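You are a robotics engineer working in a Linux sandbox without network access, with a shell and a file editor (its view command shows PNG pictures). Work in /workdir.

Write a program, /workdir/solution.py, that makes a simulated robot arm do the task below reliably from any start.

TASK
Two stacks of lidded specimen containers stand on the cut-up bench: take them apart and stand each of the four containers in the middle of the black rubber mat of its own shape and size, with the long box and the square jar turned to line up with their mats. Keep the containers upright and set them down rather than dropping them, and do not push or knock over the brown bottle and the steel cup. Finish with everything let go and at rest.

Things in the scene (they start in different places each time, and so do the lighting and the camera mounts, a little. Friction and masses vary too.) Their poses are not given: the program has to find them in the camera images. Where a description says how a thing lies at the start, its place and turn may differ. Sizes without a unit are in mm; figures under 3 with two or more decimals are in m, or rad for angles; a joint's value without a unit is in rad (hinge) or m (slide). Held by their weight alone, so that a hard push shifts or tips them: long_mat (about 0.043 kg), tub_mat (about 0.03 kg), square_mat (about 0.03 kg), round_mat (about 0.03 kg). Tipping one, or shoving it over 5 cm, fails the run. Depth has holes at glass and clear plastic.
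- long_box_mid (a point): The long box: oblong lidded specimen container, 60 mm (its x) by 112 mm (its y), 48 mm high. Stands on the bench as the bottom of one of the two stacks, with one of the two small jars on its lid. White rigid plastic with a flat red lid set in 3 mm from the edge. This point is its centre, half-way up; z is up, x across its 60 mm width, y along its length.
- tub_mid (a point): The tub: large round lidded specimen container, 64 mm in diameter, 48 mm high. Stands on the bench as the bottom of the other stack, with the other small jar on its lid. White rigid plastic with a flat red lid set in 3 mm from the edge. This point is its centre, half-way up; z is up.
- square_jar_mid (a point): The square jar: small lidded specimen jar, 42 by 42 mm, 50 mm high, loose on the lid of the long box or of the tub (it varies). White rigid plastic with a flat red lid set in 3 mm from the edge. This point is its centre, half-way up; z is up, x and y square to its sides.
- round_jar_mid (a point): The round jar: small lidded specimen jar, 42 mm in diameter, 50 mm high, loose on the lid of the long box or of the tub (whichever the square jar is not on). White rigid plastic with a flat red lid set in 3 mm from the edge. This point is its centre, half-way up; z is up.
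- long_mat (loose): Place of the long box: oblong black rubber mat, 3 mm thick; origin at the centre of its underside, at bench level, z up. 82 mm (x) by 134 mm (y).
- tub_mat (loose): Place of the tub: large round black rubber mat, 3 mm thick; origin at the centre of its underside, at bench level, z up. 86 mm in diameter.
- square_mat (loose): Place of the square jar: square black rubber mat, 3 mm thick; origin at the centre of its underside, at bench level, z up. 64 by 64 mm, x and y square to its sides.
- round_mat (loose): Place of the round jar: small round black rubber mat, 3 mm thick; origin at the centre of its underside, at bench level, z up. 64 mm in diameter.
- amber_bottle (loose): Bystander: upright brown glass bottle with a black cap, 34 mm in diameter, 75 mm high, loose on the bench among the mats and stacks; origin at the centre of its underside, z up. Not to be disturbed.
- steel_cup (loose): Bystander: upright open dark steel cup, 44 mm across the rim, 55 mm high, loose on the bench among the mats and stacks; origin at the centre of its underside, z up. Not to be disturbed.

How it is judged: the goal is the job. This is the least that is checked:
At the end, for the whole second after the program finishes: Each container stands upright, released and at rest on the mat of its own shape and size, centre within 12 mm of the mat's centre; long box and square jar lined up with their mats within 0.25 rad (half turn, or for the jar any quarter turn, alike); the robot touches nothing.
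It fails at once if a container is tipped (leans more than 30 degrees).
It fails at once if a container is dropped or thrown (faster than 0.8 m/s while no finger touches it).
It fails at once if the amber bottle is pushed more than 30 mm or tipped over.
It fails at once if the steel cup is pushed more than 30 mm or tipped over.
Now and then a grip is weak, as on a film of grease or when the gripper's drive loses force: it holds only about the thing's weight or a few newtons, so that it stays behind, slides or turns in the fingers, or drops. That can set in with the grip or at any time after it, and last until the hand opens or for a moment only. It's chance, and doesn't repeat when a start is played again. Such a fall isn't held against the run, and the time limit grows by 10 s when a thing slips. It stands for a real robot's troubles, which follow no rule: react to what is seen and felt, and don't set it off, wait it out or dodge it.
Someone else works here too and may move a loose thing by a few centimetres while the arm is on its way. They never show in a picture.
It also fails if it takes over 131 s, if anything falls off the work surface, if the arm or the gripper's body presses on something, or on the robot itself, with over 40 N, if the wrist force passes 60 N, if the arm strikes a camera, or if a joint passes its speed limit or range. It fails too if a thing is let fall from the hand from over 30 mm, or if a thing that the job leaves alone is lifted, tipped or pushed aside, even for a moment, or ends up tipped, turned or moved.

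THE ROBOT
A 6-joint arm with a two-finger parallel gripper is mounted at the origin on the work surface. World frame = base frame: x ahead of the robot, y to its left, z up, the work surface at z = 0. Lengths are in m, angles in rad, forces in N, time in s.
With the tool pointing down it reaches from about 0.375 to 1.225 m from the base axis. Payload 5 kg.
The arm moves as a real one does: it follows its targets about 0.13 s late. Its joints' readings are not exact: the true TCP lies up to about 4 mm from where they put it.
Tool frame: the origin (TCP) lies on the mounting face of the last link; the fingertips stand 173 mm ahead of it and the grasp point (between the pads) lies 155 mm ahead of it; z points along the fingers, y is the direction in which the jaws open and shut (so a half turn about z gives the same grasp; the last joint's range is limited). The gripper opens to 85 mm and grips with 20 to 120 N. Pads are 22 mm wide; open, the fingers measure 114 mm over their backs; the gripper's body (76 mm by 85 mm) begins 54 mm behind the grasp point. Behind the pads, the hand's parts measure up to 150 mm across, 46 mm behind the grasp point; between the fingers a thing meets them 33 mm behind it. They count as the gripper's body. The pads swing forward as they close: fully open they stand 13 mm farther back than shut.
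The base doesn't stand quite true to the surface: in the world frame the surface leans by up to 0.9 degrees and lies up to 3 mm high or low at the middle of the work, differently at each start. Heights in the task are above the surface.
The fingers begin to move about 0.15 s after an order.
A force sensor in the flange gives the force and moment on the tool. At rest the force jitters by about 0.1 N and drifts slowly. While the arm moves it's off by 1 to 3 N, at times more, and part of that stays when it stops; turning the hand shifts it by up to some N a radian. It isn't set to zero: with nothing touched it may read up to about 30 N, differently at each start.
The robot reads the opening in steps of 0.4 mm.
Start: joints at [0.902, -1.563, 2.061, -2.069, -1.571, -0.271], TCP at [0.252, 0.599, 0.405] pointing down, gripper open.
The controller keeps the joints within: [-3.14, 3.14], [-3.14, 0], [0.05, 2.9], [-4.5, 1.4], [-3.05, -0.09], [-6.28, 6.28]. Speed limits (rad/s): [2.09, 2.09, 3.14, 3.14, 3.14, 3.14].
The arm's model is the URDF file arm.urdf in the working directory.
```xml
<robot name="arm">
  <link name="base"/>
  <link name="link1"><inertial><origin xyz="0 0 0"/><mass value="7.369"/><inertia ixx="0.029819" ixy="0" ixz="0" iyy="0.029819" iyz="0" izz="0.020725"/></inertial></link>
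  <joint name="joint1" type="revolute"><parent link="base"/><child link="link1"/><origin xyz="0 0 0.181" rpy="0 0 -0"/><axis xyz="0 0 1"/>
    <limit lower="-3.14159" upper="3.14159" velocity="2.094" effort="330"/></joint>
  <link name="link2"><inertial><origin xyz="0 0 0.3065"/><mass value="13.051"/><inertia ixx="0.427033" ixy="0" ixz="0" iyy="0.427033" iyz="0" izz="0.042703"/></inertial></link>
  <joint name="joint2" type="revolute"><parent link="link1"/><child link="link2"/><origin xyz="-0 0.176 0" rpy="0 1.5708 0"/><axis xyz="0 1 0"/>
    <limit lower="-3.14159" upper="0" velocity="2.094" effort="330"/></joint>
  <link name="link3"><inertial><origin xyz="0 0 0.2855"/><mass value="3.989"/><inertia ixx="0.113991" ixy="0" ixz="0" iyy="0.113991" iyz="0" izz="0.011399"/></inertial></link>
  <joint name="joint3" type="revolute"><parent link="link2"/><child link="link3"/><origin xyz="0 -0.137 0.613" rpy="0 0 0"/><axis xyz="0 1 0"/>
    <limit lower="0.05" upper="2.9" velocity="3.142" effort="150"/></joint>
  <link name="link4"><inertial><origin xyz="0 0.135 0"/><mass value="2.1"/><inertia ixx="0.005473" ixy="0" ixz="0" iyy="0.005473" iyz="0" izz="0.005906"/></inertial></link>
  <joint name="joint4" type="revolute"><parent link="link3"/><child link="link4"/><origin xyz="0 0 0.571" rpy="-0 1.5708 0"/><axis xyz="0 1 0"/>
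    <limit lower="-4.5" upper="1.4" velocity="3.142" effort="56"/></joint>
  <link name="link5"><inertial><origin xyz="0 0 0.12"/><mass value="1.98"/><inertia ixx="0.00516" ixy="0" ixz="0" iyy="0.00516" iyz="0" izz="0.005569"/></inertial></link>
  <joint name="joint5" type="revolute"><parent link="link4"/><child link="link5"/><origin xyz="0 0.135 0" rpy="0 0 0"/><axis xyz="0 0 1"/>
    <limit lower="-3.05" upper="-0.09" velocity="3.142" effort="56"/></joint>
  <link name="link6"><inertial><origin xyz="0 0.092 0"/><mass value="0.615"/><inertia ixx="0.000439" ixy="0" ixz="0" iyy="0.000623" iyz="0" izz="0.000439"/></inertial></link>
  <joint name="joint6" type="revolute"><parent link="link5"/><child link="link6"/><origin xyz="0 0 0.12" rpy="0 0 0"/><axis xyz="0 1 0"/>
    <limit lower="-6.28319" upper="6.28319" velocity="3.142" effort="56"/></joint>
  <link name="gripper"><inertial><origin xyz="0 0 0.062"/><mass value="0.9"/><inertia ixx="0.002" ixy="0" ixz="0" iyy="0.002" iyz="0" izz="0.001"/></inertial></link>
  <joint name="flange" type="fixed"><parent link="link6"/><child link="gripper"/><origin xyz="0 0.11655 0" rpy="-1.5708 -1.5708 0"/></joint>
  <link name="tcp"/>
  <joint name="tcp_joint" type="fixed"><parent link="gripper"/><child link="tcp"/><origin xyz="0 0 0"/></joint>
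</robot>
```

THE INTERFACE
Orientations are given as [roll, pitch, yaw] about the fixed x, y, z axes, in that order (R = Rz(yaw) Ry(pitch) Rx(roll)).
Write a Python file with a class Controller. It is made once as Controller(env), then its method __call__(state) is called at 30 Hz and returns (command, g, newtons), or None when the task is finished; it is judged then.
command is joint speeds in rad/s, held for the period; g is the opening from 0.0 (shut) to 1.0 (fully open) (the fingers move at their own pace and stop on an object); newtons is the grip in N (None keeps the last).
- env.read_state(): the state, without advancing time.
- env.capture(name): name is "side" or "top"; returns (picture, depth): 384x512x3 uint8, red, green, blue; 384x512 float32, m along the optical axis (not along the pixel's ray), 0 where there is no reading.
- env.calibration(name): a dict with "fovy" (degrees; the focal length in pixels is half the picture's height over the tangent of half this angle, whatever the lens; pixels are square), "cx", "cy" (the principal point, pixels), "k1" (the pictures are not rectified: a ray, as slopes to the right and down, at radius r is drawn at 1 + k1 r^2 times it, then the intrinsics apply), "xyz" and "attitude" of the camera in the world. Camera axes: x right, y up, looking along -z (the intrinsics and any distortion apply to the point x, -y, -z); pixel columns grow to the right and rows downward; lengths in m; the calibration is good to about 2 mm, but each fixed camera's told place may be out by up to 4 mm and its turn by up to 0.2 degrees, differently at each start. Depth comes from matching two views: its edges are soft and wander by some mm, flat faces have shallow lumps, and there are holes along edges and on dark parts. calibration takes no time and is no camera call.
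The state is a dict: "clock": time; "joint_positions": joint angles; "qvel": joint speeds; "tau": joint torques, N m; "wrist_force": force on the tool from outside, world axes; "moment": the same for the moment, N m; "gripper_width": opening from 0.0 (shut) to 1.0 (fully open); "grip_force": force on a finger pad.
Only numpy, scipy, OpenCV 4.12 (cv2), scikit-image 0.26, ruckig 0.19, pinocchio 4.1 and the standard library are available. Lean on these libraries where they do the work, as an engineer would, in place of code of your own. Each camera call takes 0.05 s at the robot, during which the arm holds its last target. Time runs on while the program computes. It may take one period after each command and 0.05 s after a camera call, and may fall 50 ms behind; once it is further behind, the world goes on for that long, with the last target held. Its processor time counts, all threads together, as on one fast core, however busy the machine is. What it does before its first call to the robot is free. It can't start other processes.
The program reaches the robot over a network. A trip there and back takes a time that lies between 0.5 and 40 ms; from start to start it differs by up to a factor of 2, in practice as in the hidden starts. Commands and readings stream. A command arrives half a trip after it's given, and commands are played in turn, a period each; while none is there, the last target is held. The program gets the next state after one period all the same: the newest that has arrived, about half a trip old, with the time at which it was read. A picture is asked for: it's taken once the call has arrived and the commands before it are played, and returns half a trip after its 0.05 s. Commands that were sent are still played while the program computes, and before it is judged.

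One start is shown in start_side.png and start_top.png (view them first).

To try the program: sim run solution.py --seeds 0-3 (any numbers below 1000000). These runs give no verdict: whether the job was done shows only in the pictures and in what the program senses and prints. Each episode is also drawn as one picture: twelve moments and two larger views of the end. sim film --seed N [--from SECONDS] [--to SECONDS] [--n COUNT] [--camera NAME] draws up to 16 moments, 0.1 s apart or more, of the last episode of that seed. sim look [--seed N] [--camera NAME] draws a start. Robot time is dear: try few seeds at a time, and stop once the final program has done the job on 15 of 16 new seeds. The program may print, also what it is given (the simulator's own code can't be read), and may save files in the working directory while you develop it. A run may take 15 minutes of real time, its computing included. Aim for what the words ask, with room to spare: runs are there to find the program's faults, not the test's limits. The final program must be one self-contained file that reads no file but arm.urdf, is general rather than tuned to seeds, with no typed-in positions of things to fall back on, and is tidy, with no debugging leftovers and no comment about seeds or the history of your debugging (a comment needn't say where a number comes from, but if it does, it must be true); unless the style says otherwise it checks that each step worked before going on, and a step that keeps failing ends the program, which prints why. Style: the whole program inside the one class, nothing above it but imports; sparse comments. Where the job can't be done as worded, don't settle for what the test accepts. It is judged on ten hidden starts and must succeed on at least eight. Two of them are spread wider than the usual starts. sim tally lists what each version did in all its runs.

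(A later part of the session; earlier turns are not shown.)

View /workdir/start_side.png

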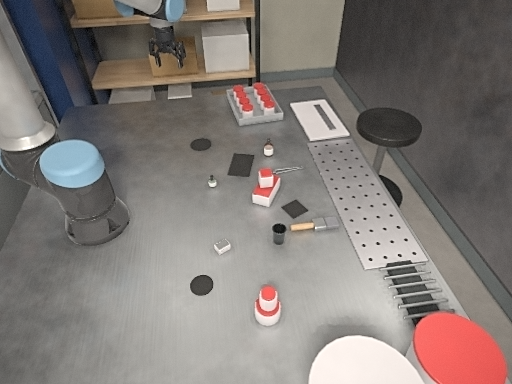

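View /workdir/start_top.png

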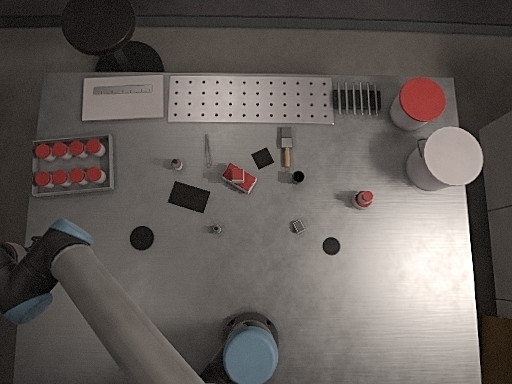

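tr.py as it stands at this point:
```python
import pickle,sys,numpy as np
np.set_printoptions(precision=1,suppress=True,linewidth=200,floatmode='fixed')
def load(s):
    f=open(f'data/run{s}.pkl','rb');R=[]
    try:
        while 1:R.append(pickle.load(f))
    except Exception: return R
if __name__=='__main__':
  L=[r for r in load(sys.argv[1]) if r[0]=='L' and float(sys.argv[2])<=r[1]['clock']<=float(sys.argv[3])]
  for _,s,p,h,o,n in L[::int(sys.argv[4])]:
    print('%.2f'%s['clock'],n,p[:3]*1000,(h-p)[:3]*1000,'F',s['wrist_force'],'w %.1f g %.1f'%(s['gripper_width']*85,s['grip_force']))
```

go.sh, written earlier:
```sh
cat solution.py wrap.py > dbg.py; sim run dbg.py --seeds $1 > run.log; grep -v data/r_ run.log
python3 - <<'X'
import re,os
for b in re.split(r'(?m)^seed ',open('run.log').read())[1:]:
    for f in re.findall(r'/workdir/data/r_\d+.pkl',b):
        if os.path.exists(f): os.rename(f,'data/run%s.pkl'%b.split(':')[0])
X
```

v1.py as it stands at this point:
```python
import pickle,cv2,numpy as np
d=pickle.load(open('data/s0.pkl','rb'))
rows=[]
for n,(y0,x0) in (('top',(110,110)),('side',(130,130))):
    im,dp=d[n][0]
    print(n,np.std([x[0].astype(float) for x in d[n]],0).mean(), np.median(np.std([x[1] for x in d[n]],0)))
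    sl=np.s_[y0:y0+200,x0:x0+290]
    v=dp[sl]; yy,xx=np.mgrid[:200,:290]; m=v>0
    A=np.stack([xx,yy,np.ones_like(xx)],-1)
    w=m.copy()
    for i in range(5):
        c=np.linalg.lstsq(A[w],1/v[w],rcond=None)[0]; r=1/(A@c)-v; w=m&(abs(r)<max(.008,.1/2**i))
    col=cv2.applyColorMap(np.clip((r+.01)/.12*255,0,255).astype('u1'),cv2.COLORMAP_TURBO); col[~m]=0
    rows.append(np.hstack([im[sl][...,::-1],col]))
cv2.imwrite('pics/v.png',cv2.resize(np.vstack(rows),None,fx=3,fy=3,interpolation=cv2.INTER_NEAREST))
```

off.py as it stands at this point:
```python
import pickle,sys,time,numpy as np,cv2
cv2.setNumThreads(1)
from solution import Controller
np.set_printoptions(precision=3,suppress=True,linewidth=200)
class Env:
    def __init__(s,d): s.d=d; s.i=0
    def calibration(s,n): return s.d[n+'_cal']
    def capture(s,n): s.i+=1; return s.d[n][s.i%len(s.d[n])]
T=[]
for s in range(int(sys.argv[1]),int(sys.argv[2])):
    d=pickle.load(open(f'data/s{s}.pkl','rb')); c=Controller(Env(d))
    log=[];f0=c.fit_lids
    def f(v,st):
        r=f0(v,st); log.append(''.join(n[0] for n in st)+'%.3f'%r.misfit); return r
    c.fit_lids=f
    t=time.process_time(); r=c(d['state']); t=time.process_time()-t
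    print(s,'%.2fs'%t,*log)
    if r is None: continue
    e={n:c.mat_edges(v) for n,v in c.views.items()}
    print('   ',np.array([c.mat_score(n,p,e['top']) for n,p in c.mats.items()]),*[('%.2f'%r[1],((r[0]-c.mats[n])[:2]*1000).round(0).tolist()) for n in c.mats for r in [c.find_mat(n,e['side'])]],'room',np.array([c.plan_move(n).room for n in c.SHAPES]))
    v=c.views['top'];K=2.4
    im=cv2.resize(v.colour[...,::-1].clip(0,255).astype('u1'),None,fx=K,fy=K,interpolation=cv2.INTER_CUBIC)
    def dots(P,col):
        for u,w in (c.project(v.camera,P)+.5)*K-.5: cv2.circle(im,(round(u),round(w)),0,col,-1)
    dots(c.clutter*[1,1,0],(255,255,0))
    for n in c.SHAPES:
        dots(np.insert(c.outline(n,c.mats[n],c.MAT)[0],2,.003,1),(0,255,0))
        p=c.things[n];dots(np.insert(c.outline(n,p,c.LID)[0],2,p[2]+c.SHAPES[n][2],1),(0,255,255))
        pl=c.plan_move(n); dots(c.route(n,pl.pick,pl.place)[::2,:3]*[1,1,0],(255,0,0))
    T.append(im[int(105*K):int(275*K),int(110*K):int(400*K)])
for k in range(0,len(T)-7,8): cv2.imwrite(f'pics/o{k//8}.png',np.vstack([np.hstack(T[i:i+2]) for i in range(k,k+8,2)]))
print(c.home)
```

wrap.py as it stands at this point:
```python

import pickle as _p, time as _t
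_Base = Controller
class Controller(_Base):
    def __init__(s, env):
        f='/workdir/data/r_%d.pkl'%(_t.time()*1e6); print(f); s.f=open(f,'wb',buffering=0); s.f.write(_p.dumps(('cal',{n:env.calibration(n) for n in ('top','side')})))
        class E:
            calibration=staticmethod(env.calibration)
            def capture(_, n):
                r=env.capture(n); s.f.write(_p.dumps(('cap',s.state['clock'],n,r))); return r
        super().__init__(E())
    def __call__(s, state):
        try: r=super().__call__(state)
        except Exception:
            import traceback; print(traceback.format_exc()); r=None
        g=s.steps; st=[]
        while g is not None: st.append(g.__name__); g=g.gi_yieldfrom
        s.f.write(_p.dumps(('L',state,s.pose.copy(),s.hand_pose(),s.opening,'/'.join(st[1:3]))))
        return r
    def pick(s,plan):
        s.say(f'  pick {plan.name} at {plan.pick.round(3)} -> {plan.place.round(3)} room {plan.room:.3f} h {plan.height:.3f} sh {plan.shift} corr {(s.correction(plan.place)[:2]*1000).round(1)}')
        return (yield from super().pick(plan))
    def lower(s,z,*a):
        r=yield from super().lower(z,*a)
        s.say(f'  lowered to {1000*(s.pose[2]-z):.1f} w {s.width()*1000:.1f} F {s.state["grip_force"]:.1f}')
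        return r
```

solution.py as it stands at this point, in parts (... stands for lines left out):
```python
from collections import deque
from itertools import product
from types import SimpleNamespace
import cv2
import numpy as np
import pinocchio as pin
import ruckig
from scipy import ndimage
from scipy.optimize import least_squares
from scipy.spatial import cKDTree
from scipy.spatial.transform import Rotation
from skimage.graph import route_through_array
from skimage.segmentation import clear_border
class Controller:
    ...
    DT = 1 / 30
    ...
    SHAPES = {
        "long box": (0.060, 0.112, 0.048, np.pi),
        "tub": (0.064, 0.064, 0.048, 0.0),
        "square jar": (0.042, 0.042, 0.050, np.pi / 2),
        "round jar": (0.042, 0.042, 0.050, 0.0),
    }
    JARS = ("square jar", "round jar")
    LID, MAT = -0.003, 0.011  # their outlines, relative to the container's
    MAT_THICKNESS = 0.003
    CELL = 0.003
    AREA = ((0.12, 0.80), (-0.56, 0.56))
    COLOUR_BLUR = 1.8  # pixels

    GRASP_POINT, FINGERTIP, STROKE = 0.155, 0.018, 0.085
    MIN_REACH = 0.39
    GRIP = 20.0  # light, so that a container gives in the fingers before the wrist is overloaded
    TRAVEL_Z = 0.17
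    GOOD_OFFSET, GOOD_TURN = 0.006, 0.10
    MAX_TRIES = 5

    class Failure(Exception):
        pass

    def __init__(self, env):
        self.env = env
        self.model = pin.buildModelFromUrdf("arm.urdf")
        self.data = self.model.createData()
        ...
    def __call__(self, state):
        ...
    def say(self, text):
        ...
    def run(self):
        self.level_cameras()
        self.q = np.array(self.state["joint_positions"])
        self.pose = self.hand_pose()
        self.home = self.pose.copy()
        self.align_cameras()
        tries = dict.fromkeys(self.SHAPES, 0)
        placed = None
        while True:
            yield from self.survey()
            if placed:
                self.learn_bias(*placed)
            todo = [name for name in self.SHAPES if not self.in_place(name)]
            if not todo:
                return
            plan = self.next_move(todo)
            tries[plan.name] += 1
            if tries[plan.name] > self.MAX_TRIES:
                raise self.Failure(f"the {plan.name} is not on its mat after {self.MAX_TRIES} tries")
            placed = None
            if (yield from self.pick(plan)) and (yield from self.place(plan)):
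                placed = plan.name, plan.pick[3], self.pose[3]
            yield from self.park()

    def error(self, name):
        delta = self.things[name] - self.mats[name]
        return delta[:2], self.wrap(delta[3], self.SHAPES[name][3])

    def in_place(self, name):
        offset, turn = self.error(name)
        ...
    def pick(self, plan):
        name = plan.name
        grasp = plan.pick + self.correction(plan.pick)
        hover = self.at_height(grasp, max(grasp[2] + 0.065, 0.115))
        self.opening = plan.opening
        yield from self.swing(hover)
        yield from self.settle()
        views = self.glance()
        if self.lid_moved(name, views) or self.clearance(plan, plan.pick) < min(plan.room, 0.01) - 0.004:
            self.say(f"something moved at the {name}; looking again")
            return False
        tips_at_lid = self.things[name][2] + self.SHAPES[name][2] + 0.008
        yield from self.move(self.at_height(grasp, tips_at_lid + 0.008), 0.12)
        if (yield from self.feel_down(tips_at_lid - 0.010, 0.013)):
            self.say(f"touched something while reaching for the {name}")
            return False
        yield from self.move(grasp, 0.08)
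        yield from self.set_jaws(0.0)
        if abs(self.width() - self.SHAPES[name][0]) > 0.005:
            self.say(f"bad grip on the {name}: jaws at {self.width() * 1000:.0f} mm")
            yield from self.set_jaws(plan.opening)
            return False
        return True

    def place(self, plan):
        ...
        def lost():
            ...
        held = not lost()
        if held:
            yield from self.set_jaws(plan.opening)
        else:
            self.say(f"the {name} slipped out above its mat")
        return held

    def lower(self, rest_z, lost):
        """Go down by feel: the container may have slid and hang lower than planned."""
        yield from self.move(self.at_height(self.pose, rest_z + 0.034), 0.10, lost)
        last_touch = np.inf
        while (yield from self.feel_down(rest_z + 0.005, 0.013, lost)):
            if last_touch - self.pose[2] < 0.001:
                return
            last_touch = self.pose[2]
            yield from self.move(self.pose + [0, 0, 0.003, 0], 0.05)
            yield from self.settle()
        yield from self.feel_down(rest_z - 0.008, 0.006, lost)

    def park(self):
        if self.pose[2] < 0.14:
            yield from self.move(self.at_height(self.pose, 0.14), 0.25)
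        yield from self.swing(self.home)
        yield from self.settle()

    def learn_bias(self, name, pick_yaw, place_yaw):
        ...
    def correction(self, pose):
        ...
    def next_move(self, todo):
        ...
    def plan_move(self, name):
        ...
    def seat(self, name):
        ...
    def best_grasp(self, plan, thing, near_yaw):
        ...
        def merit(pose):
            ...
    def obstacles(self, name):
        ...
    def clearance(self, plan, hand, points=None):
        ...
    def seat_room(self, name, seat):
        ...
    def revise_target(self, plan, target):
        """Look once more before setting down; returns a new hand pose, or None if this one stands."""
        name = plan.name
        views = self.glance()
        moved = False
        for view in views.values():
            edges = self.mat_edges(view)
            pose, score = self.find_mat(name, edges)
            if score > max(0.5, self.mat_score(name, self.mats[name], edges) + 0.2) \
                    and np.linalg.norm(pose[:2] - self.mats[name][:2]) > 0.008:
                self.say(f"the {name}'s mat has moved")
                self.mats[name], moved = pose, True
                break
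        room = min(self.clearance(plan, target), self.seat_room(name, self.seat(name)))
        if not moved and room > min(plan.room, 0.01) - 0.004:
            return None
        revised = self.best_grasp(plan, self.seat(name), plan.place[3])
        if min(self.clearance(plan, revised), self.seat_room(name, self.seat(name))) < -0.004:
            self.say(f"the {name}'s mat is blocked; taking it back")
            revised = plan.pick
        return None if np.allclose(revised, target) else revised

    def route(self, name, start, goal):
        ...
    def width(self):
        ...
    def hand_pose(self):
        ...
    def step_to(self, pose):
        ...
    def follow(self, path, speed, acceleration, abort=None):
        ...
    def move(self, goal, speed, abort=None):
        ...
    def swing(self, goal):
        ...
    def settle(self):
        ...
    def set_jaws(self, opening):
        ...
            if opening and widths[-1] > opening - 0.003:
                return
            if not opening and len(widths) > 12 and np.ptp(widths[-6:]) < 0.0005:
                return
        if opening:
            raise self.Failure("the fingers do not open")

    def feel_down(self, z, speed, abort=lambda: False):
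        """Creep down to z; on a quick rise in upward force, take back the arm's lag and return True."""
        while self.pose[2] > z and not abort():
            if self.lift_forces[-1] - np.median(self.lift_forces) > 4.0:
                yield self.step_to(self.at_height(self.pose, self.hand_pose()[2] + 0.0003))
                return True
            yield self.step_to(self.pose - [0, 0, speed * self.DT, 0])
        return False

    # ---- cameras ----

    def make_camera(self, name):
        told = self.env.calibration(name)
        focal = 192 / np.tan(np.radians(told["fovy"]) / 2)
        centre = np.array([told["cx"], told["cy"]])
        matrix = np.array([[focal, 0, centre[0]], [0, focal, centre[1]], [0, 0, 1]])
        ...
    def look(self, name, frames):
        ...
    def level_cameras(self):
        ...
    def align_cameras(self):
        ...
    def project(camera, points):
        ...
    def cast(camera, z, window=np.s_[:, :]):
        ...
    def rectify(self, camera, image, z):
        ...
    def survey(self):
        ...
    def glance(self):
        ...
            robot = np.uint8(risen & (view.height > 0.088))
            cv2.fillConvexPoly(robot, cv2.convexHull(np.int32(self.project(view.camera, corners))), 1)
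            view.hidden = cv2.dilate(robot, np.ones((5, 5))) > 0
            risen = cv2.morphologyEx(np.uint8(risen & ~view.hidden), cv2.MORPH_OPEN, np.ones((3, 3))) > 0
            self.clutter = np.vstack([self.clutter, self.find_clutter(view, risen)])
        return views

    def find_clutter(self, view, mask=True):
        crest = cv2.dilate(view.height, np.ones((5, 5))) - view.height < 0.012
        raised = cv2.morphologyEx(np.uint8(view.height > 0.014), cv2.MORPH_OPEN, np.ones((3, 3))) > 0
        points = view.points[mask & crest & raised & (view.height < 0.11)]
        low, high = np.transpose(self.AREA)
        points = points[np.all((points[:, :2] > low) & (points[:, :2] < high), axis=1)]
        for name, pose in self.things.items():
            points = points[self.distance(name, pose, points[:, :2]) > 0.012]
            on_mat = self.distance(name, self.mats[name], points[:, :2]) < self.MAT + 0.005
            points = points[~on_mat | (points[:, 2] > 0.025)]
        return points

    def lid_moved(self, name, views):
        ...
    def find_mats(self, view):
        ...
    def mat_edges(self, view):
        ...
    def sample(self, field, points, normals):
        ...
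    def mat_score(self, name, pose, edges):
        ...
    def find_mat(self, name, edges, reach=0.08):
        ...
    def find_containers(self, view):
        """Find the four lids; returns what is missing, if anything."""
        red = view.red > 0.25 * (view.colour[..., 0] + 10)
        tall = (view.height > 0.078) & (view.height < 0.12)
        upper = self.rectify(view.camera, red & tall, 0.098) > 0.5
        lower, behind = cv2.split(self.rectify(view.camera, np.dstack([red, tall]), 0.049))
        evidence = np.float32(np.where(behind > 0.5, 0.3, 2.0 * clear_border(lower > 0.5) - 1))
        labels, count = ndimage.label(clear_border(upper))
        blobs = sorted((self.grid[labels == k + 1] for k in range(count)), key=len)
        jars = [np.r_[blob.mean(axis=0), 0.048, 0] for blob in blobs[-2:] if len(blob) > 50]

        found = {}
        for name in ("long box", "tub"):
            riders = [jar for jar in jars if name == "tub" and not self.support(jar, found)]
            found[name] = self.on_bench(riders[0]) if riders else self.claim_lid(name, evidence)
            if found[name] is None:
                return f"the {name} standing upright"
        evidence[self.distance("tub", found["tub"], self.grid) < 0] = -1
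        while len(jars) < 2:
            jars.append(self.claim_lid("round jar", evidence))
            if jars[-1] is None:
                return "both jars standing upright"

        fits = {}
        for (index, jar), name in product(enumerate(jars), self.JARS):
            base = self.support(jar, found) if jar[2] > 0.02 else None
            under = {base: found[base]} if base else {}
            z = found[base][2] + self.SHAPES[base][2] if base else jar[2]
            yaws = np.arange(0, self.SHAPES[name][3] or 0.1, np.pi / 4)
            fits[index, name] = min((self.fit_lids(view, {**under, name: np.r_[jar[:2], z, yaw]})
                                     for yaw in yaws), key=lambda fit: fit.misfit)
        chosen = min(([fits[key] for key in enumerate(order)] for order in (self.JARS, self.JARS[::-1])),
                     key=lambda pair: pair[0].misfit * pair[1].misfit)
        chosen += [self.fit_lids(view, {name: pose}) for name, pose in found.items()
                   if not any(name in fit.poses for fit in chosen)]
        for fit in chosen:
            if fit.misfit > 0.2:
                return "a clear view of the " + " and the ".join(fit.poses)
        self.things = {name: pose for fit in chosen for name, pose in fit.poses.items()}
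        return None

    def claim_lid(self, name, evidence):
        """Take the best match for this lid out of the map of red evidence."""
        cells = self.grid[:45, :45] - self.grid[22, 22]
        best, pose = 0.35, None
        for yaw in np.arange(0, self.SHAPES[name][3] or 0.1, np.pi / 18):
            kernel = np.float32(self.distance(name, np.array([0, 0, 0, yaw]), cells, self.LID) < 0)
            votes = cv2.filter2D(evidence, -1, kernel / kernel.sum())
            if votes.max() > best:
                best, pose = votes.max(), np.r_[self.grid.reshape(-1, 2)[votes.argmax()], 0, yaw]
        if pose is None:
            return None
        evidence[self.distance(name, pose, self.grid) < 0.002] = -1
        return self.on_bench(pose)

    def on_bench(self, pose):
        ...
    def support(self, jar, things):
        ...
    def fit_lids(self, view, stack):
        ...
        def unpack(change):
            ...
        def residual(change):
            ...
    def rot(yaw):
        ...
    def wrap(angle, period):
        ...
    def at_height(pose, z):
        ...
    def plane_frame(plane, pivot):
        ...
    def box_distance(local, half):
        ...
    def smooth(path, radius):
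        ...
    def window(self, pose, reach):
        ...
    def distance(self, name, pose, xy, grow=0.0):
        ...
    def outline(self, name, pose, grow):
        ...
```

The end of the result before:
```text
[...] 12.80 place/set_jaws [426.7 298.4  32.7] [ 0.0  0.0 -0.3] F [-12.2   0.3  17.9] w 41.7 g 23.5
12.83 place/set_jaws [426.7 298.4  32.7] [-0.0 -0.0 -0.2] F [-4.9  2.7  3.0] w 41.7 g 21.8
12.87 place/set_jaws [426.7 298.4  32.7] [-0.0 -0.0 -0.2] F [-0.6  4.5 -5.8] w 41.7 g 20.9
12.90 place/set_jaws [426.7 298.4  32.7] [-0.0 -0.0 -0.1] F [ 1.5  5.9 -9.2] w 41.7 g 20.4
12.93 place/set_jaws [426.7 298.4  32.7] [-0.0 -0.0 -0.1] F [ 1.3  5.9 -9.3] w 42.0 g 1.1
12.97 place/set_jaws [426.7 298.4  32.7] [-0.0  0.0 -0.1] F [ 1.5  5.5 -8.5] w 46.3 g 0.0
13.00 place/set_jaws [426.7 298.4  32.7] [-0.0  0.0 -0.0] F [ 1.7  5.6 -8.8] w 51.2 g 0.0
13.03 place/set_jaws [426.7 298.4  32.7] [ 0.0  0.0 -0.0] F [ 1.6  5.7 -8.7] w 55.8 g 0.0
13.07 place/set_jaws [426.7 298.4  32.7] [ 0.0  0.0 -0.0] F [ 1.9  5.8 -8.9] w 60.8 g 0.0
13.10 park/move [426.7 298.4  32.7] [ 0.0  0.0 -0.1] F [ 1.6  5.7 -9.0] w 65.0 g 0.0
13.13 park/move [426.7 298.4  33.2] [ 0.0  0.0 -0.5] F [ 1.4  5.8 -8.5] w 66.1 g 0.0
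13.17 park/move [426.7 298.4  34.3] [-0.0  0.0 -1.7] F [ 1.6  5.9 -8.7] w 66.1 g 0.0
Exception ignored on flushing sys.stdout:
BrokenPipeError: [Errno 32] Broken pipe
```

```bash
cd /workdir; cat > rp.py <<'E'
import sys,cv2,numpy as np
from tr import load
from solution import Controller
np.set_printoptions(precision=3,suppress=True,linewidth=200)
def replay(seed,cls=Controller):
    R=load(seed); caps=[r for r in R if r[0]=='cap']
    class Env:
        def calibration(s,n): return R[0][1][n]
        def capture(s,n):
            r=caps.pop(0); assert r[2]==n; a,d=r[3]
            return a,(d if d.dtype!=np.uint16 else np.float32(d/1e4))
    c=cls(Env())
    for r in R:
        if r[0]=='L' and c(r[1]) is None: break
    return c
if __name__=='__main__':
    T=[]
    class C(Controller):
        def glance(s,*a):
            n=len(s.clutter); v=super().glance(*a); new=s.clutter[n:]
            print(round(s.state['clock'],1),s.pose,len(new),(new-s.pose[:3]*[1,1,0])[:3])
            if len(new):
              row=[]
              for w in v.values():
                u,y=s.project(w.camera,s.pose[:3]*[1,1,.5]).astype(int)
                h=cv2.applyColorMap(np.clip((w.height+.01)/.16*255,0,255).astype('u1'),cv2.COLORMAP_TURBO); h[w.hidden]//=2
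                for a,b in s.project(w.camera,new).round().astype(int): h[b,a]=255
                row+=[cv2.getRectSubPix(i,(100,100),(int(u),int(y))) for i in (w.colour[...,::-1].clip(0,255).astype('u1'),h)]
              T.append(np.hstack(row))
            return v
    replay(sys.argv[1],C)
    if T: cv2.imwrite('pics/v.png',cv2.resize(np.vstack(T[-4:]),None,fx=3.5,fy=3.5,interpolation=cv2.INTER_NEAREST))
E
python3 rp.py 2
cat > pk.py <<'E'
from tr import *
for s in sys.argv[1:]:
    L=[r for r in load(s) if r[0]=='L'];F=np.array([r[1]['wrist_force'] for r in L]);n=np.linalg.norm(F-np.median(F,0),axis=1)
    print(s,[(round(L[i][1]['clock'],1),L[i][5],round(n[i])) for i in range(len(n)) if n[i]>12 and n[i]==n[max(0,i-20):i+20].max()])
E
python3 pk.py 0 1 2 3
```

View /workdir/pics/v.png

```text
3.2 [0.433 0.066 0.143 0.000] 0 []
9.3 [ 0.329 -0.401  0.133  0.000] 0 []
[ 17.0 s] round jar is 3.6 mm and 0.00 rad off its mat
19.1 [ 0.630  0.205  0.143 -0.695] 0 []
25.8 [ 0.528 -0.354  0.134 -0.445] 0 []
[ 33.3 s] square jar is 1.9 mm and 0.05 rad off its mat
35.4 [ 0.630  0.211  0.115 -0.245] 0 []
41.2 [ 0.549 -0.040  0.132 -0.280] 0 []
[ 48.5 s] long box is 1.9 mm and 0.00 rad off its mat
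50.6 [ 0.429  0.063  0.115 -0.349] 0 []
56.3 [ 0.451  0.362  0.106 -0.000] 6 [[-0.011 -0.030  0.076]
 [-0.007 -0.031  0.076]
 [-0.003 -0.031  0.076]]
[ 56.3 s] the tub's mat is blocked; taking it back
59.0 [ 0.429  0.063  0.131 -0.349] 0 []
[ 59.0 s] the tub's mat is blocked; taking it back
0 [(12.8, 'place/set_jaws', 36), (26.6, 'place/set_jaws', 24), (43.4, 'place/set_jaws', 18), (51.1, 'pick/pick', 15), (58.2, 'place/set_jaws', 24)]
1 [(13.7, 'place/set_jaws', 32), (21.3, 'pick/pick', 23), (29.2, 'place/set_jaws', 25), (37.7, 'pick/pick', 19), (44.4, 'place/set_jaws', 17), (60.8, 'place/set_jaws', 17)]
2 [(13.4, 'place/set_jaws', 21), (29.9, 'place/set_jaws', 15), (45.5, 'place/set_jaws', 33), (53.6, 'pick/pick', 14), (62.5, 'place/set_jaws', 17)]
3 [(12.8, 'place/set_jaws', 22), (26.9, 'place/set_jaws', 16), (41.2, 'place/set_jaws', 54), (49.8, 'pick/pick', 22), (56.6, 'place/set_jaws', 16)]
```

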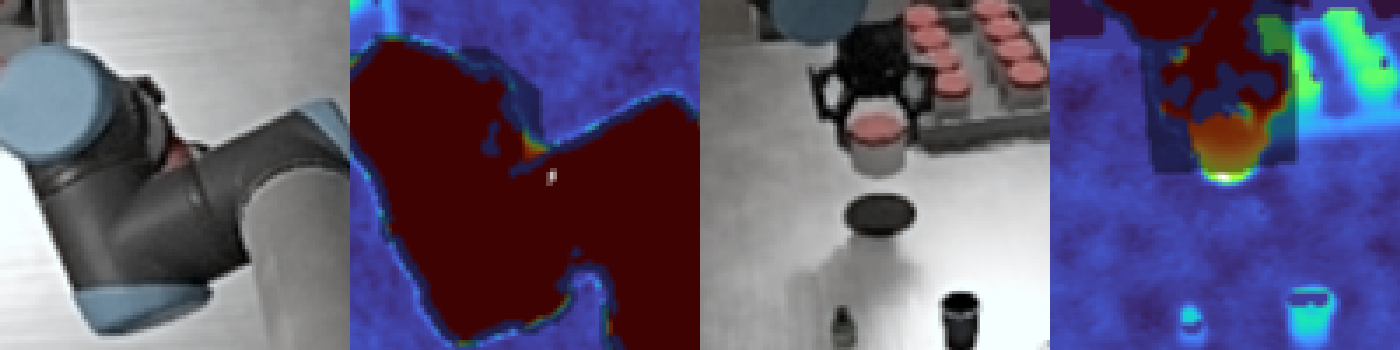

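```bash
cd /workdir; export OMP_NUM_THREADS=1; cat > t2.py <<'E'
from rp import *
import pickle
exec(open('off.py').read().split('T=[]')[0])
class C(Controller):
    def say(s,t): pass
    def revise_target(s,plan,t):
        s.pl=plan; r=super().revise_target(plan,t); s.pl=None; return r
    def glance(s):
        v=super().glance()
        if getattr(s,'pl',None):
            w=v['side'];p=s.pl
            c=s.pose.copy()
            rim,_=s.outline(p.name,c,0)
            near=rim[np.argsort(np.linalg.norm(rim-w.camera.origin[:2],axis=1))[:10]]
            sl=np.arange(-.015,.04,.001)
            P=np.array([np.insert(near,2,c[2]-p.height-k,1) for k in sl])
            px=s.project(w.camera,P)
            h=cv2.remap(w.height,px,None,cv2.INTER_LINEAR);b=cv2.remap(s.views['side'].height,px,None,cv2.INTER_LINEAR)
            f=(h>(b+P[...,2])/2).mean(1)
            print(p.name,c,sl[f>.5].max(initial=-1).round(3),(f>.5).sum()-16)
        return v
for k in range(4):
    try: replay(k,C)
    except IndexError: pass
def score(c,v,pose):
    yaws=np.arange(0,2*np.pi,np.pi/90)
    loc=np.stack(np.meshgrid(np.linspace(.012,.025,14),np.linspace(-.014,.014,15),indexing='ij'),-1).reshape(-1,2)
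    xy=np.array([loc@c.rot(y).T for y in yaws])+pose[:2]
    g=cv2.remap(np.ascontiguousarray(v.colour[...,1]),c.project(v.camera,np.insert(xy,2,pose[2]+.049,2)),None,cv2.INTER_CUBIC).reshape(4,45,14,15)
    d=np.diff(g,axis=2)
    return ((d.mean(3)**2).mean(2)/((d**2).mean((2,3))+4)).mean(0),yaws[:45]
for s in range(16):
    d=pickle.load(open(f'data/s{s}.pkl','rb')); c=Controller(Env(d)); c(d['state'])
    p=c.things['square jar'];(a,y),(b,_)=[score(c,v,p) for v in c.views.values()]
    r=sum(score(c,v,c.things['round jar'])[0] for v in c.views.values())
    print(s,c.support(p,c.things),np.array([c.wrap(y[k.argmax()]-p[3],np.pi/2) for k in (a,b,a+b)]),np.array([np.ptp(a),np.ptp(b),np.ptp(a+b),np.ptp(r)]))
E
python3 t2.py; python3 tr.py 3 41.05 41.4 1
```

```text
square jar [ 0.427  0.298  0.133 -0.110] -0.012 -12
round jar [ 0.577 -0.068  0.107  0.000] -0.005 -5
long box [ 0.576  0.347  0.130 -0.401] -0.011 -11
tub [ 0.551 -0.258  0.108  0.873] -0.002 -2
round jar [0.368 0.254 0.155 0.175] -0.001 -1
square jar [ 0.305 -0.347  0.131 -0.336] -0.01 -10
tub [0.554 0.400 0.129 0.000] 0.0 0
long box [ 0.489 -0.420  0.129  0.030] -0.012 -12
round jar [ 0.329 -0.401  0.133  0.000] -0.004 -4
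square jar [ 0.528 -0.354  0.134 -0.445] -0.006 -6
long box [ 0.549 -0.040  0.132 -0.280] 0.001 1
tub [ 0.451  0.362  0.106 -0.000] 0.013 13
tub [ 0.429  0.063  0.131 -0.349] 0.005 5
square jar [ 0.444 -0.008  0.134 -0.296] -0.001 -1
round jar [ 0.570 -0.284  0.107  0.000] -0.005 -5
square jar [ 0.445 -0.007  0.107 -0.290] -0.008 -8
tub [ 0.637  0.002  0.108 -0.000] 0.008 8
0 tub [0.030 0.030 0.030] [0.541 0.471 1.004 0.338]
1 tub [-0.027  0.042  0.007] [0.589 0.484 1.063 0.515]
2 long box [0.063 0.133 0.098] [0.536 0.485 0.985 0.323]
3 long box [0.205 0.205 0.205] [0.601 0.405 0.993 0.193]
4 long box [0.086 0.051 0.086] [0.519 0.449 0.962 0.343]
5 long box [-0.114 -0.080 -0.114] [0.644 0.359 0.998 0.566]
6 tub [ 0.005 -0.029 -0.029] [0.482 0.407 0.882 0.137]
7 tub [ 0.021 -0.014  0.021] [0.568 0.323 0.890 0.310]
8 tub [-0.004 -0.004 -0.004] [0.659 0.365 1.004 0.347]
9 tub [-0.006 -0.006 -0.006] [0.599 0.631 1.225 0.221]
10 tub [-0.038 -0.003 -0.003] [0.597 0.668 1.262 0.359]
11 tub [0.055 0.055 0.055] [0.456 0.502 0.951 0.210]
12 tub [-0.002  0.033 -0.002] [0.510 0.606 1.097 0.381]
13 tub [0.072 0.038 0.072] [0.568 0.538 1.038 0.340]
14 long box [0.156 0.087 0.156] [0.698 0.361 1.036 0.305]
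15 long box [0.088 0.053 0.088] [0.481 0.376 0.839 0.162]
41.06 place/lower [445.1  -7.2  32.6] [-0.1  0.0  0.9] F [ 2.3 -0.0 -0.5] w 41.3 g 22.4
41.09 place/lower [445.1  -7.2  32.4] [-0.1  0.0  0.9] F [ 2.3  0.2 -0.6] w 41.3 g 22.4
41.12 place/lower [445.1  -7.2  32.2] [-0.1  0.0  0.9] F [1.2 0.3 3.2] w 41.3 g 22.8
41.16 place/lower [445.1  -7.2  33.3] [-0.0 -0.0 -0.3] F [-12.0   3.9  31.0] w 41.3 g 26.1
41.19 place/set_jaws [445.1  -7.2  33.3] [ 0.0 -0.0 -0.4] F [-20.3   6.6  48.3] w 41.3 g 28.3
41.23 place/set_jaws [445.1  -7.2  33.3] [ 0.0 -0.1 -0.3] F [-18.3   6.4  42.7] w 41.3 g 27.8
41.26 place/set_jaws [445.1  -7.2  33.3] [-0.0 -0.0 -0.2] F [-8.3  2.9 20.4] w 41.3 g 25.1
41.29 place/set_jaws [445.1  -7.2  33.3] [-0.0  0.0 -0.2] F [-0.6  0.6  5.5] w 41.3 g 23.2
41.33 place/set_jaws [445.1  -7.2  33.3] [-0.0  0.0 -0.1] F [ 2.3  0.0 -0.6] w 41.3 g 22.4
41.36 place/set_jaws [445.1  -7.2  33.3] [-0.0  0.0 -0.1] F [ 2.6 -0.0  0.1] w 42.0 g 0.2
41.39 place/set_jaws [445.1  -7.2  33.3] [-0.0  0.0 -0.1] F [ 2.7 -0.1  0.4] w 46.3 g 0.0
```

```bash
cd /workdir; python3 - <<'E'
t=open('solution.py').read()
def sub(a,b,new):
    global t
    i=t.index(a); j=t.index(b,i); t=t[:i]+new+t[j:]
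def rep(a,b):
    global t
    assert t.count(a)==1,a
    t=t.replace(a,b)
sub("    def lower(","    def park(",'''    def lower(self, rest_z, lost):
        """Go down by feel, through the whole range by which the container may have slid in the fingers."""
        yield from self.move(self.at_height(self.pose, rest_z + 0.032), 0.10, lost)
        yield from self.settle()
        spare = self.TIME_LIMIT - self.state["clock"] - self.TIME_PER_MOVE * len(self.todo())
        touched = ((yield from self.feel_down(rest_z + 0.005, self.CREEP * (1 if spare > 0 else 3), lost))
                   or (yield from self.feel_down(rest_z - 0.007, self.CREEP, lost)))
        if touched and self.pose[2] > rest_z + 0.005:
            # An early touch may be just one edge of a container that hangs askew.
            yield from self.settle()
            yield from self.feel_down(rest_z - 0.004, 0.7 * self.CREEP, lost, firmly=True)

''')
sub("    def feel_down(","    # ---- cameras",'''    def push(self):
        """Recent rise in the upward force, free of the sensor's offset and slow drift."""
        return self.lift_forces[-1] - np.median(self.lift_forces)

    def feel_down(self, z, speed, abort, firmly=False):
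        """Creep down to z; on contact take back the arm's lag at once and return True."""
        unloaded = self.lift_forces[-1]
        while self.pose[2] > z and not abort():
            if (self.lift_forces[-1] - unloaded > 10.0) if firmly else (self.push() > 2.5):
                yield self.step_to(self.at_height(self.pose, self.hand_pose()[2] + 0.0006))
                return True
            yield self.step_to(self.pose - [0, 0, speed * self.DT, 0])
        return False

''')
rep("    MAX_TRIES = 5\n","    MAX_TRIES = 5\n    TIME_LIMIT, TIME_PER_MOVE = 131.0, 20.0\n")
rep("    TRAVEL_Z = 0.17\n","    CREEP = 0.0045  # the arm is stiff: about 100 N per mm of overshoot\n    TRAVEL_Z = 0.17\n")
rep('''            todo = [name for name in self.SHAPES if not self.in_place(name)]
''','''            todo = self.todo()
''')
rep("    def error(",'''    def todo(self):
        return [name for name in self.SHAPES if not self.in_place(name)]

    def error(''')
sub("        tips_at_lid =","        yield from self.set_jaws(0.0)",'''        if not (yield from self.move(grasp, 0.10, lambda: self.push() > 10.0)):
            self.say(f"touched something while reaching for the {name}")
            return False
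''')
rep("> 0.005:\n            self.say(f\"bad grip","> 0.006:\n            self.say(f\"bad grip")
rep("        views = self.glance()\n        moved","        views = self.glance(plan)\n        moved")
sub("            self.say(f\"the {name}'s mat is blocked","    def route",'''            if target is plan.pick:
                return None
            self.say(f"the {name}'s mat is blocked; taking it back")
            return plan.pick
        return None if np.allclose(revised, target) else revised

''')
sub("    def glance(","    def find_clutter",'''    def glance(self, held=None):
        """Look past the hand, and note clutter that was not there at the last survey."""
        views = {name: self.look(name, 1) for name in self.cameras}
        for name, view in views.items():
            risen = view.height - cv2.dilate(self.views[name].height, np.ones((3, 3))) > 0.015
            robot = risen & (view.height > 0.088) | self.box_in_hand(view, 0.07, 0.02, 0.02)
            view.hidden = cv2.dilate(np.uint8(robot), np.ones((5, 5))) > 0
            risen &= ~view.hidden
            if held:
                width, length = self.SHAPES[held.name][:2]
                risen &= ~self.box_in_hand(view, width / 2 + 0.01, length / 2 + abs(held.shift) + 0.01, 0.065)
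            risen = cv2.morphologyEx(np.uint8(risen), cv2.MORPH_OPEN, np.ones((3, 3))) > 0
            self.clutter = np.vstack([self.clutter, self.find_clutter(view, risen)])
        return views

    def box_in_hand(self, view, half_x, half_y, below):
        """The pixels covered by a box that reaches from the flange to below the grasp point."""
        corners = np.array(list(product((-half_x, half_x), (-half_y, half_y), (-below, self.GRASP_POINT))))
        corners = np.c_[corners[:, :2] @ self.rot(self.pose[3]).T, corners[:, 2]] + self.pose[:3]
        hull = cv2.convexHull(np.int32(self.project(view.camera, corners)))
        return cv2.fillConvexPoly(np.zeros(view.height.shape, np.uint8), hull, 1) > 0

''')
sub("        fits = {}\n","        chosen += [",'''        def fit_jar(name, jar):
            base = self.support(jar, found) if jar[2] > 0.02 else None
            if not base:
                return self.fit_lids(view, {name: jar})
            on_lid = self.at_height(jar, found[base][2] + self.SHAPES[base][2])
            return self.fit_lids(view, {base: found[base], name: on_lid})

        chosen = [fit_jar("round jar", jar) for jar in jars]
        scores, poses = zip(*(self.squareness(fit.poses["round jar"]) for fit in chosen))
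        square = np.argmax(scores)
        chosen[square] = fit_jar("square jar", poses[square])
        chosen[square].poses["square jar"][3] = poses[square][3]
''')
rep("    def claim_lid(",'''    def squareness(self, jar):
        """How clearly a jar's lid shows four straight edges in both pictures, and the pose at which it does."""
        yaws = np.linspace(0, 2 * np.pi, 240, endpoint=False)
        strip = np.array(list(product(np.linspace(0.012, 0.025, 14), np.linspace(-0.014, 0.014, 15))))
        points = np.insert([strip @ self.rot(yaw).T + jar[:2] for yaw in yaws], 2, jar[2] + 0.049, axis=2)
        score = 0
        for view in self.views.values():
            green = cv2.remap(view.colour, self.project(view.camera, points), None, cv2.INTER_CUBIC)[..., 1]
            outward = np.diff(green.reshape(4, 60, 14, 15), axis=2)
            straight = (outward.mean(axis=3) ** 2).mean(axis=2) / ((outward ** 2).mean(axis=(2, 3)) + 4)
            score = score + straight.mean(axis=0)
        return np.ptp(score), np.r_[jar[:3], yaws[score.argmax()]]

    def claim_lid(''')
open('solution.py','w').write(t)
t=open('wrap.py').read()
rep("s.state['clock'],n,r)","s.state['clock'],n,(r[0],np.uint16(r[1].clip(0,6)*1e4)))")
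rep("s.f=open(f,'wb',buffering=0);","g=open(f,'wb',buffering=0); s.f=SimpleNamespace(write=lambda b: g.tell()<64e6 and g.write(b));")
open('wrap.py','w').write(t)
E
OMP_NUM_THREADS=1 python3 off.py 0 3; bash go.sh 2-5
```

```text
0 0.80s lr0.026 tr0.045 ts0.027
    [0.978 0.99  0.978 0.991] ('0.96', [-1.0, -2.0]) ('1.00', [1.0, 0.0]) ('0.96', [-0.0, 0.0]) ('0.99', [0.0, 0.0]) room [-0.046 -0.046  0.046  0.032]
1 0.76s lr0.024 tr0.037 ts0.017
    [0.987 0.991 0.972 0.989] ('0.99', [-1.0, 2.0]) ('0.97', [-0.0, -2.0]) ('0.98', [0.0, 2.0]) ('0.98', [1.0, -2.0]) room [-0.039 -0.047  0.034  0.045]
2 0.74s tr0.028 lr0.065 ls0.050
    [0.978 0.994 0.972 0.991] ('0.93', [-0.0, -1.0]) ('0.99', [-1.0, -3.0]) ('0.97', [0.0, 1.0]) ('0.99', [1.0, 1.0]) room [-0.04  -0.046  0.142  0.162]
[ 0.253  0.602  0.243 -0.398]
seed 2: ran (72.35 s, 1.5 s of it while the program computed)
  peaks (forces smoothed over 0.04 s; joint_speed as a share of its limit): {'wrist_N': 14.99, 'joint_speed': 0.75}; upsets: ['long_mat was moved 19 mm at 2.7 s']
  printed:
    [  0.0 s]   pick round jar at [ 0.433  0.066  0.078 -0.   ] -> [ 0.329 -0.401  0.033 -0.   ] room 0.162 h 0.030 sh 0.0 corr [-0. -0.]
    [ 16.1 s]   lowered to 1.4 w 41.3 F 21.9
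    [ 19.7 s] round jar is 3.6 mm and 0.00 rad off its mat
    [ 19.7 s]   pick square jar at [ 0.632  0.205  0.078 -0.707] -> [ 0.53  -0.354  0.033 -0.445] room 0.125 h 0.030 sh 0.0 corr [-1.6  0. ]
    [ 35.4 s]   lowered to 1.2 w 41.7 F 22.3
    [ 38.8 s] square jar is 1.8 mm and 0.00 rad off its mat
    [ 38.8 s]   pick long box at [ 0.631  0.211  0.028 -0.244] -> [ 0.551 -0.04   0.031 -0.28 ] room 0.042 h 0.028 sh 0.0 corr [-1.6  0.3]
    [ 50.6 s]   lowered to 17.6 w 59.0 F 26.8
    [ 53.5 s] long box is 1.9 mm and 0.00 rad off its mat
    [ 53.5 s]   pick tub at [ 0.431  0.063  0.028 -0.349] -> [ 0.453  0.361  0.031 -0.   ] room 0.037 h 0.028 sh 0.0 corr [-2.1  0.4]
    [ 68.2 s]   lowered to 0.9 w 62.9 F 24.1
    [ 70.6 s] tub is 3.0 mm and 0.00 rad off its mat
    [ 70.6 s] done: all four containers stand on their mats
seed 3: ran (72.2 s, 1.5 s of it while the program computed)
  peaks (forces smoothed over 0.04 s; joint_speed as a share of its limit): {'wrist_N': 12.6, 'joint_speed': 0.73}; upsets: ['long_mat was moved 25 mm at 2.1 s']
  printed:
    [  0.0 s]   pick square jar at [ 0.399  0.287  0.078 -0.524] -> [ 0.444 -0.008  0.033 -0.296] room 0.091 h 0.030 sh 0.0 corr [-0. -0.]
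    [ 14.9 s]   lowered to 2.6 w 41.3 F 29.6
    [ 17.8 s] square jar is 0.5 mm and 0.01 rad off its mat
    [ 17.8 s]   pick round jar at [ 0.416 -0.301  0.078  0.   ] -> [ 0.57  -0.284  0.033  0.   ] room 0.067 h 0.030 sh 0.0 corr [-0.1  0. ]
    [ 31.8 s]   lowered to 0.9 w 41.3 F 21.4
    [ 35.1 s] round jar is 2.0 mm and 0.00 rad off its mat
    [ 35.1 s]   pick tub at [ 0.413 -0.297  0.028  0.   ] -> [ 0.637  0.001  0.031 -0.   ] room 0.066 h 0.028 sh 0.0 corr [0.6 0.4]
    [ 50.5 s]   lowered to 1.9 w 62.9 F 24.1
    [ 53.5 s] tub is 2.7 mm and 0.00 rad off its mat
    [ 53.5 s]   pick long box at [0.404 0.285 0.028 0.07 ] -> [0.586 0.301 0.031 0.016] room 0.050 h 0.028 sh 0.0 corr [1.  0.4]
    [ 67.8 s]   lowered to 1.1 w 59.4 F 25.0
    [ 70.5 s] long box is 1.2 mm and 0.01 rad off its mat
    [ 70.5 s] done: all four containers stand on their mats
seed 4: ran (94.99 s, 1.75 s of it while the program computed)
  peaks (forces smoothed over 0.04 s; joint_speed as a share of its limit): {'wrist_N': 16.88, 'joint_speed': 0.74}
  printed:
    [  0.0 s]   pick round jar at [ 0.582 -0.033  0.078 -0.349] -> [ 0.323 -0.311  0.033 -0.   ] room 0.041 h 0.030 sh 0.0 corr [-0. -0.]
    [ 15.9 s]   lowered to 0.4 w 41.3 F 21.5
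    [ 19.4 s] round jar is 7.1 mm and 0.00 rad off its mat
    [ 19.4 s]   pick square jar at [ 0.535 -0.346  0.078  0.471] -> [0.56  0.065 0.033 0.14 ] room 0.018 h 0.030 sh 0.0 corr [ 3.1 -0.3]
    [ 35.4 s]   lowered to 0.0 w 41.7 F 23.1
    [ 38.2 s] square jar is 2.7 mm and 0.03 rad off its mat
    [ 38.2 s]   pick round jar at [ 0.318 -0.306  0.033 -0.   ] -> [ 0.322 -0.311  0.033 -0.   ] room 0.110 h 0.030 sh 0.0 corr [ 5.2 -1.5]
    [ 52.2 s]   lowered to 0.7 w 41.3 F 22.3
    [ 55.7 s] round jar is 1.5 mm and 0.00 rad off its mat
    [ 55.7 s]   pick long box at [ 0.535 -0.343  0.028  0.33 ] -> [ 0.677  0.219  0.031 -0.022] room 0.107 h 0.028 sh 0.0 corr [4.7 0.1]
    [ 72.6 s]   lowered to 0.8 w 59.4 F 23.7
    [ 75.3 s] long box is 3.7 mm and 0.01 rad off its mat
    [ 75.3 s]   pick tub at [ 0.58  -0.029  0.028 -0.349] -> [0.48  0.352 0.031 0.   ] room 0.032 h 0.028 sh 0.0 corr [4.9 0.3]
    [ 90.7 s]   lowered to 0.5 w 63.2 F 24.3
    [ 93.2 s] tub is 3.2 mm and 0.00 rad off its mat
    [ 93.2 s] done: all four containers stand on their mats
seed 5: ran (101.12 s, 2.12 s of it while the program computed)
  peaks (forces smoothed over 0.04 s; joint_speed as a share of its limit): {'wrist_N': 14.27, 'joint_speed': 0.74}
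  printed:
    [  0.0 s]   pick round jar at [0.642 0.031 0.078 0.   ] -> [ 0.591 -0.31   0.033  0.   ] room 0.114 h 0.030 sh 0.0 corr [-0. -0.]
    [ 16.3 s]   lowered to 1.0 w 41.3 F 21.9
    [ 19.7 s] round jar is 3.1 mm and 0.00 rad off its mat
    [ 19.7 s]   pick square jar at [ 0.446 -0.003  0.078  0.131] -> [ 0.432  0.312  0.033 -0.622] room 0.072 h 0.030 sh 0.0 corr [1.5 0. ]
    [ 34.5 s]   lowered to 0.4 w 41.7 F 22.5
    [ 36.9 s] square jar is 2.1 mm and 0.01 rad off its mat
    [ 36.9 s]   pick tub at [0.637 0.028 0.028 0.   ] -> [ 0.414 -0.3    0.031 -0.   ] room 0.085 h 0.028 sh 0.0 corr [1.6 1. ]
    [ 51.8 s]   lowered to 3.9 w 62.9 F 26.1
    [ 55.2 s] tub is 3.1 mm and 0.00 rad off its mat
    [ 55.2 s]   pick long box at [ 0.442 -0.007  0.028 -0.181] -> [ 0.572  0.319  0.031 -0.215] room 0.042 h 0.028 sh 0.0 corr [1.4 1.6]
    [ 59.9 s] the long box slipped out of the fingers
    [ 62.2 s]   pick long box at [ 0.443 -0.007  0.028 -0.193] -> [ 0.572  0.319  0.031 -0.215] room 0.042 h 0.028 sh 0.0 corr [1.4 1.6]
    [ 77.5 s]   lowered to 1.1 w 59.4 F 23.8
    [ 80.1 s] long box is 34.7 mm and 1.57 rad off its mat
    [ 80.1 s]   pick long box at [ 0.574  0.319  0.031 -0.211] -> [0.592 0.289 0.031 1.355] room 0.029 h 0.028 sh 0.0 corr [1.4 1.5]
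    [ 86.4 s] the long box's mat has moved
    [ 96.8 s]   lowered to 0.7 w 59.4 F 24.3
    [ 99.4 s] long box is 1.7 mm and 0.00 rad off its mat
    [ 99.4 s] done: all four containers stand on their mats
seed 2 drawn, picture: /workdir/pics/film_27_2.png
seed 3 drawn, picture: /workdir/pics/film_27_3.png
seed 4 drawn, picture: /workdir/pics/film_27_4.png
seed 5 drawn, picture: /workdir/pics/film_27_5.png
4 run
```

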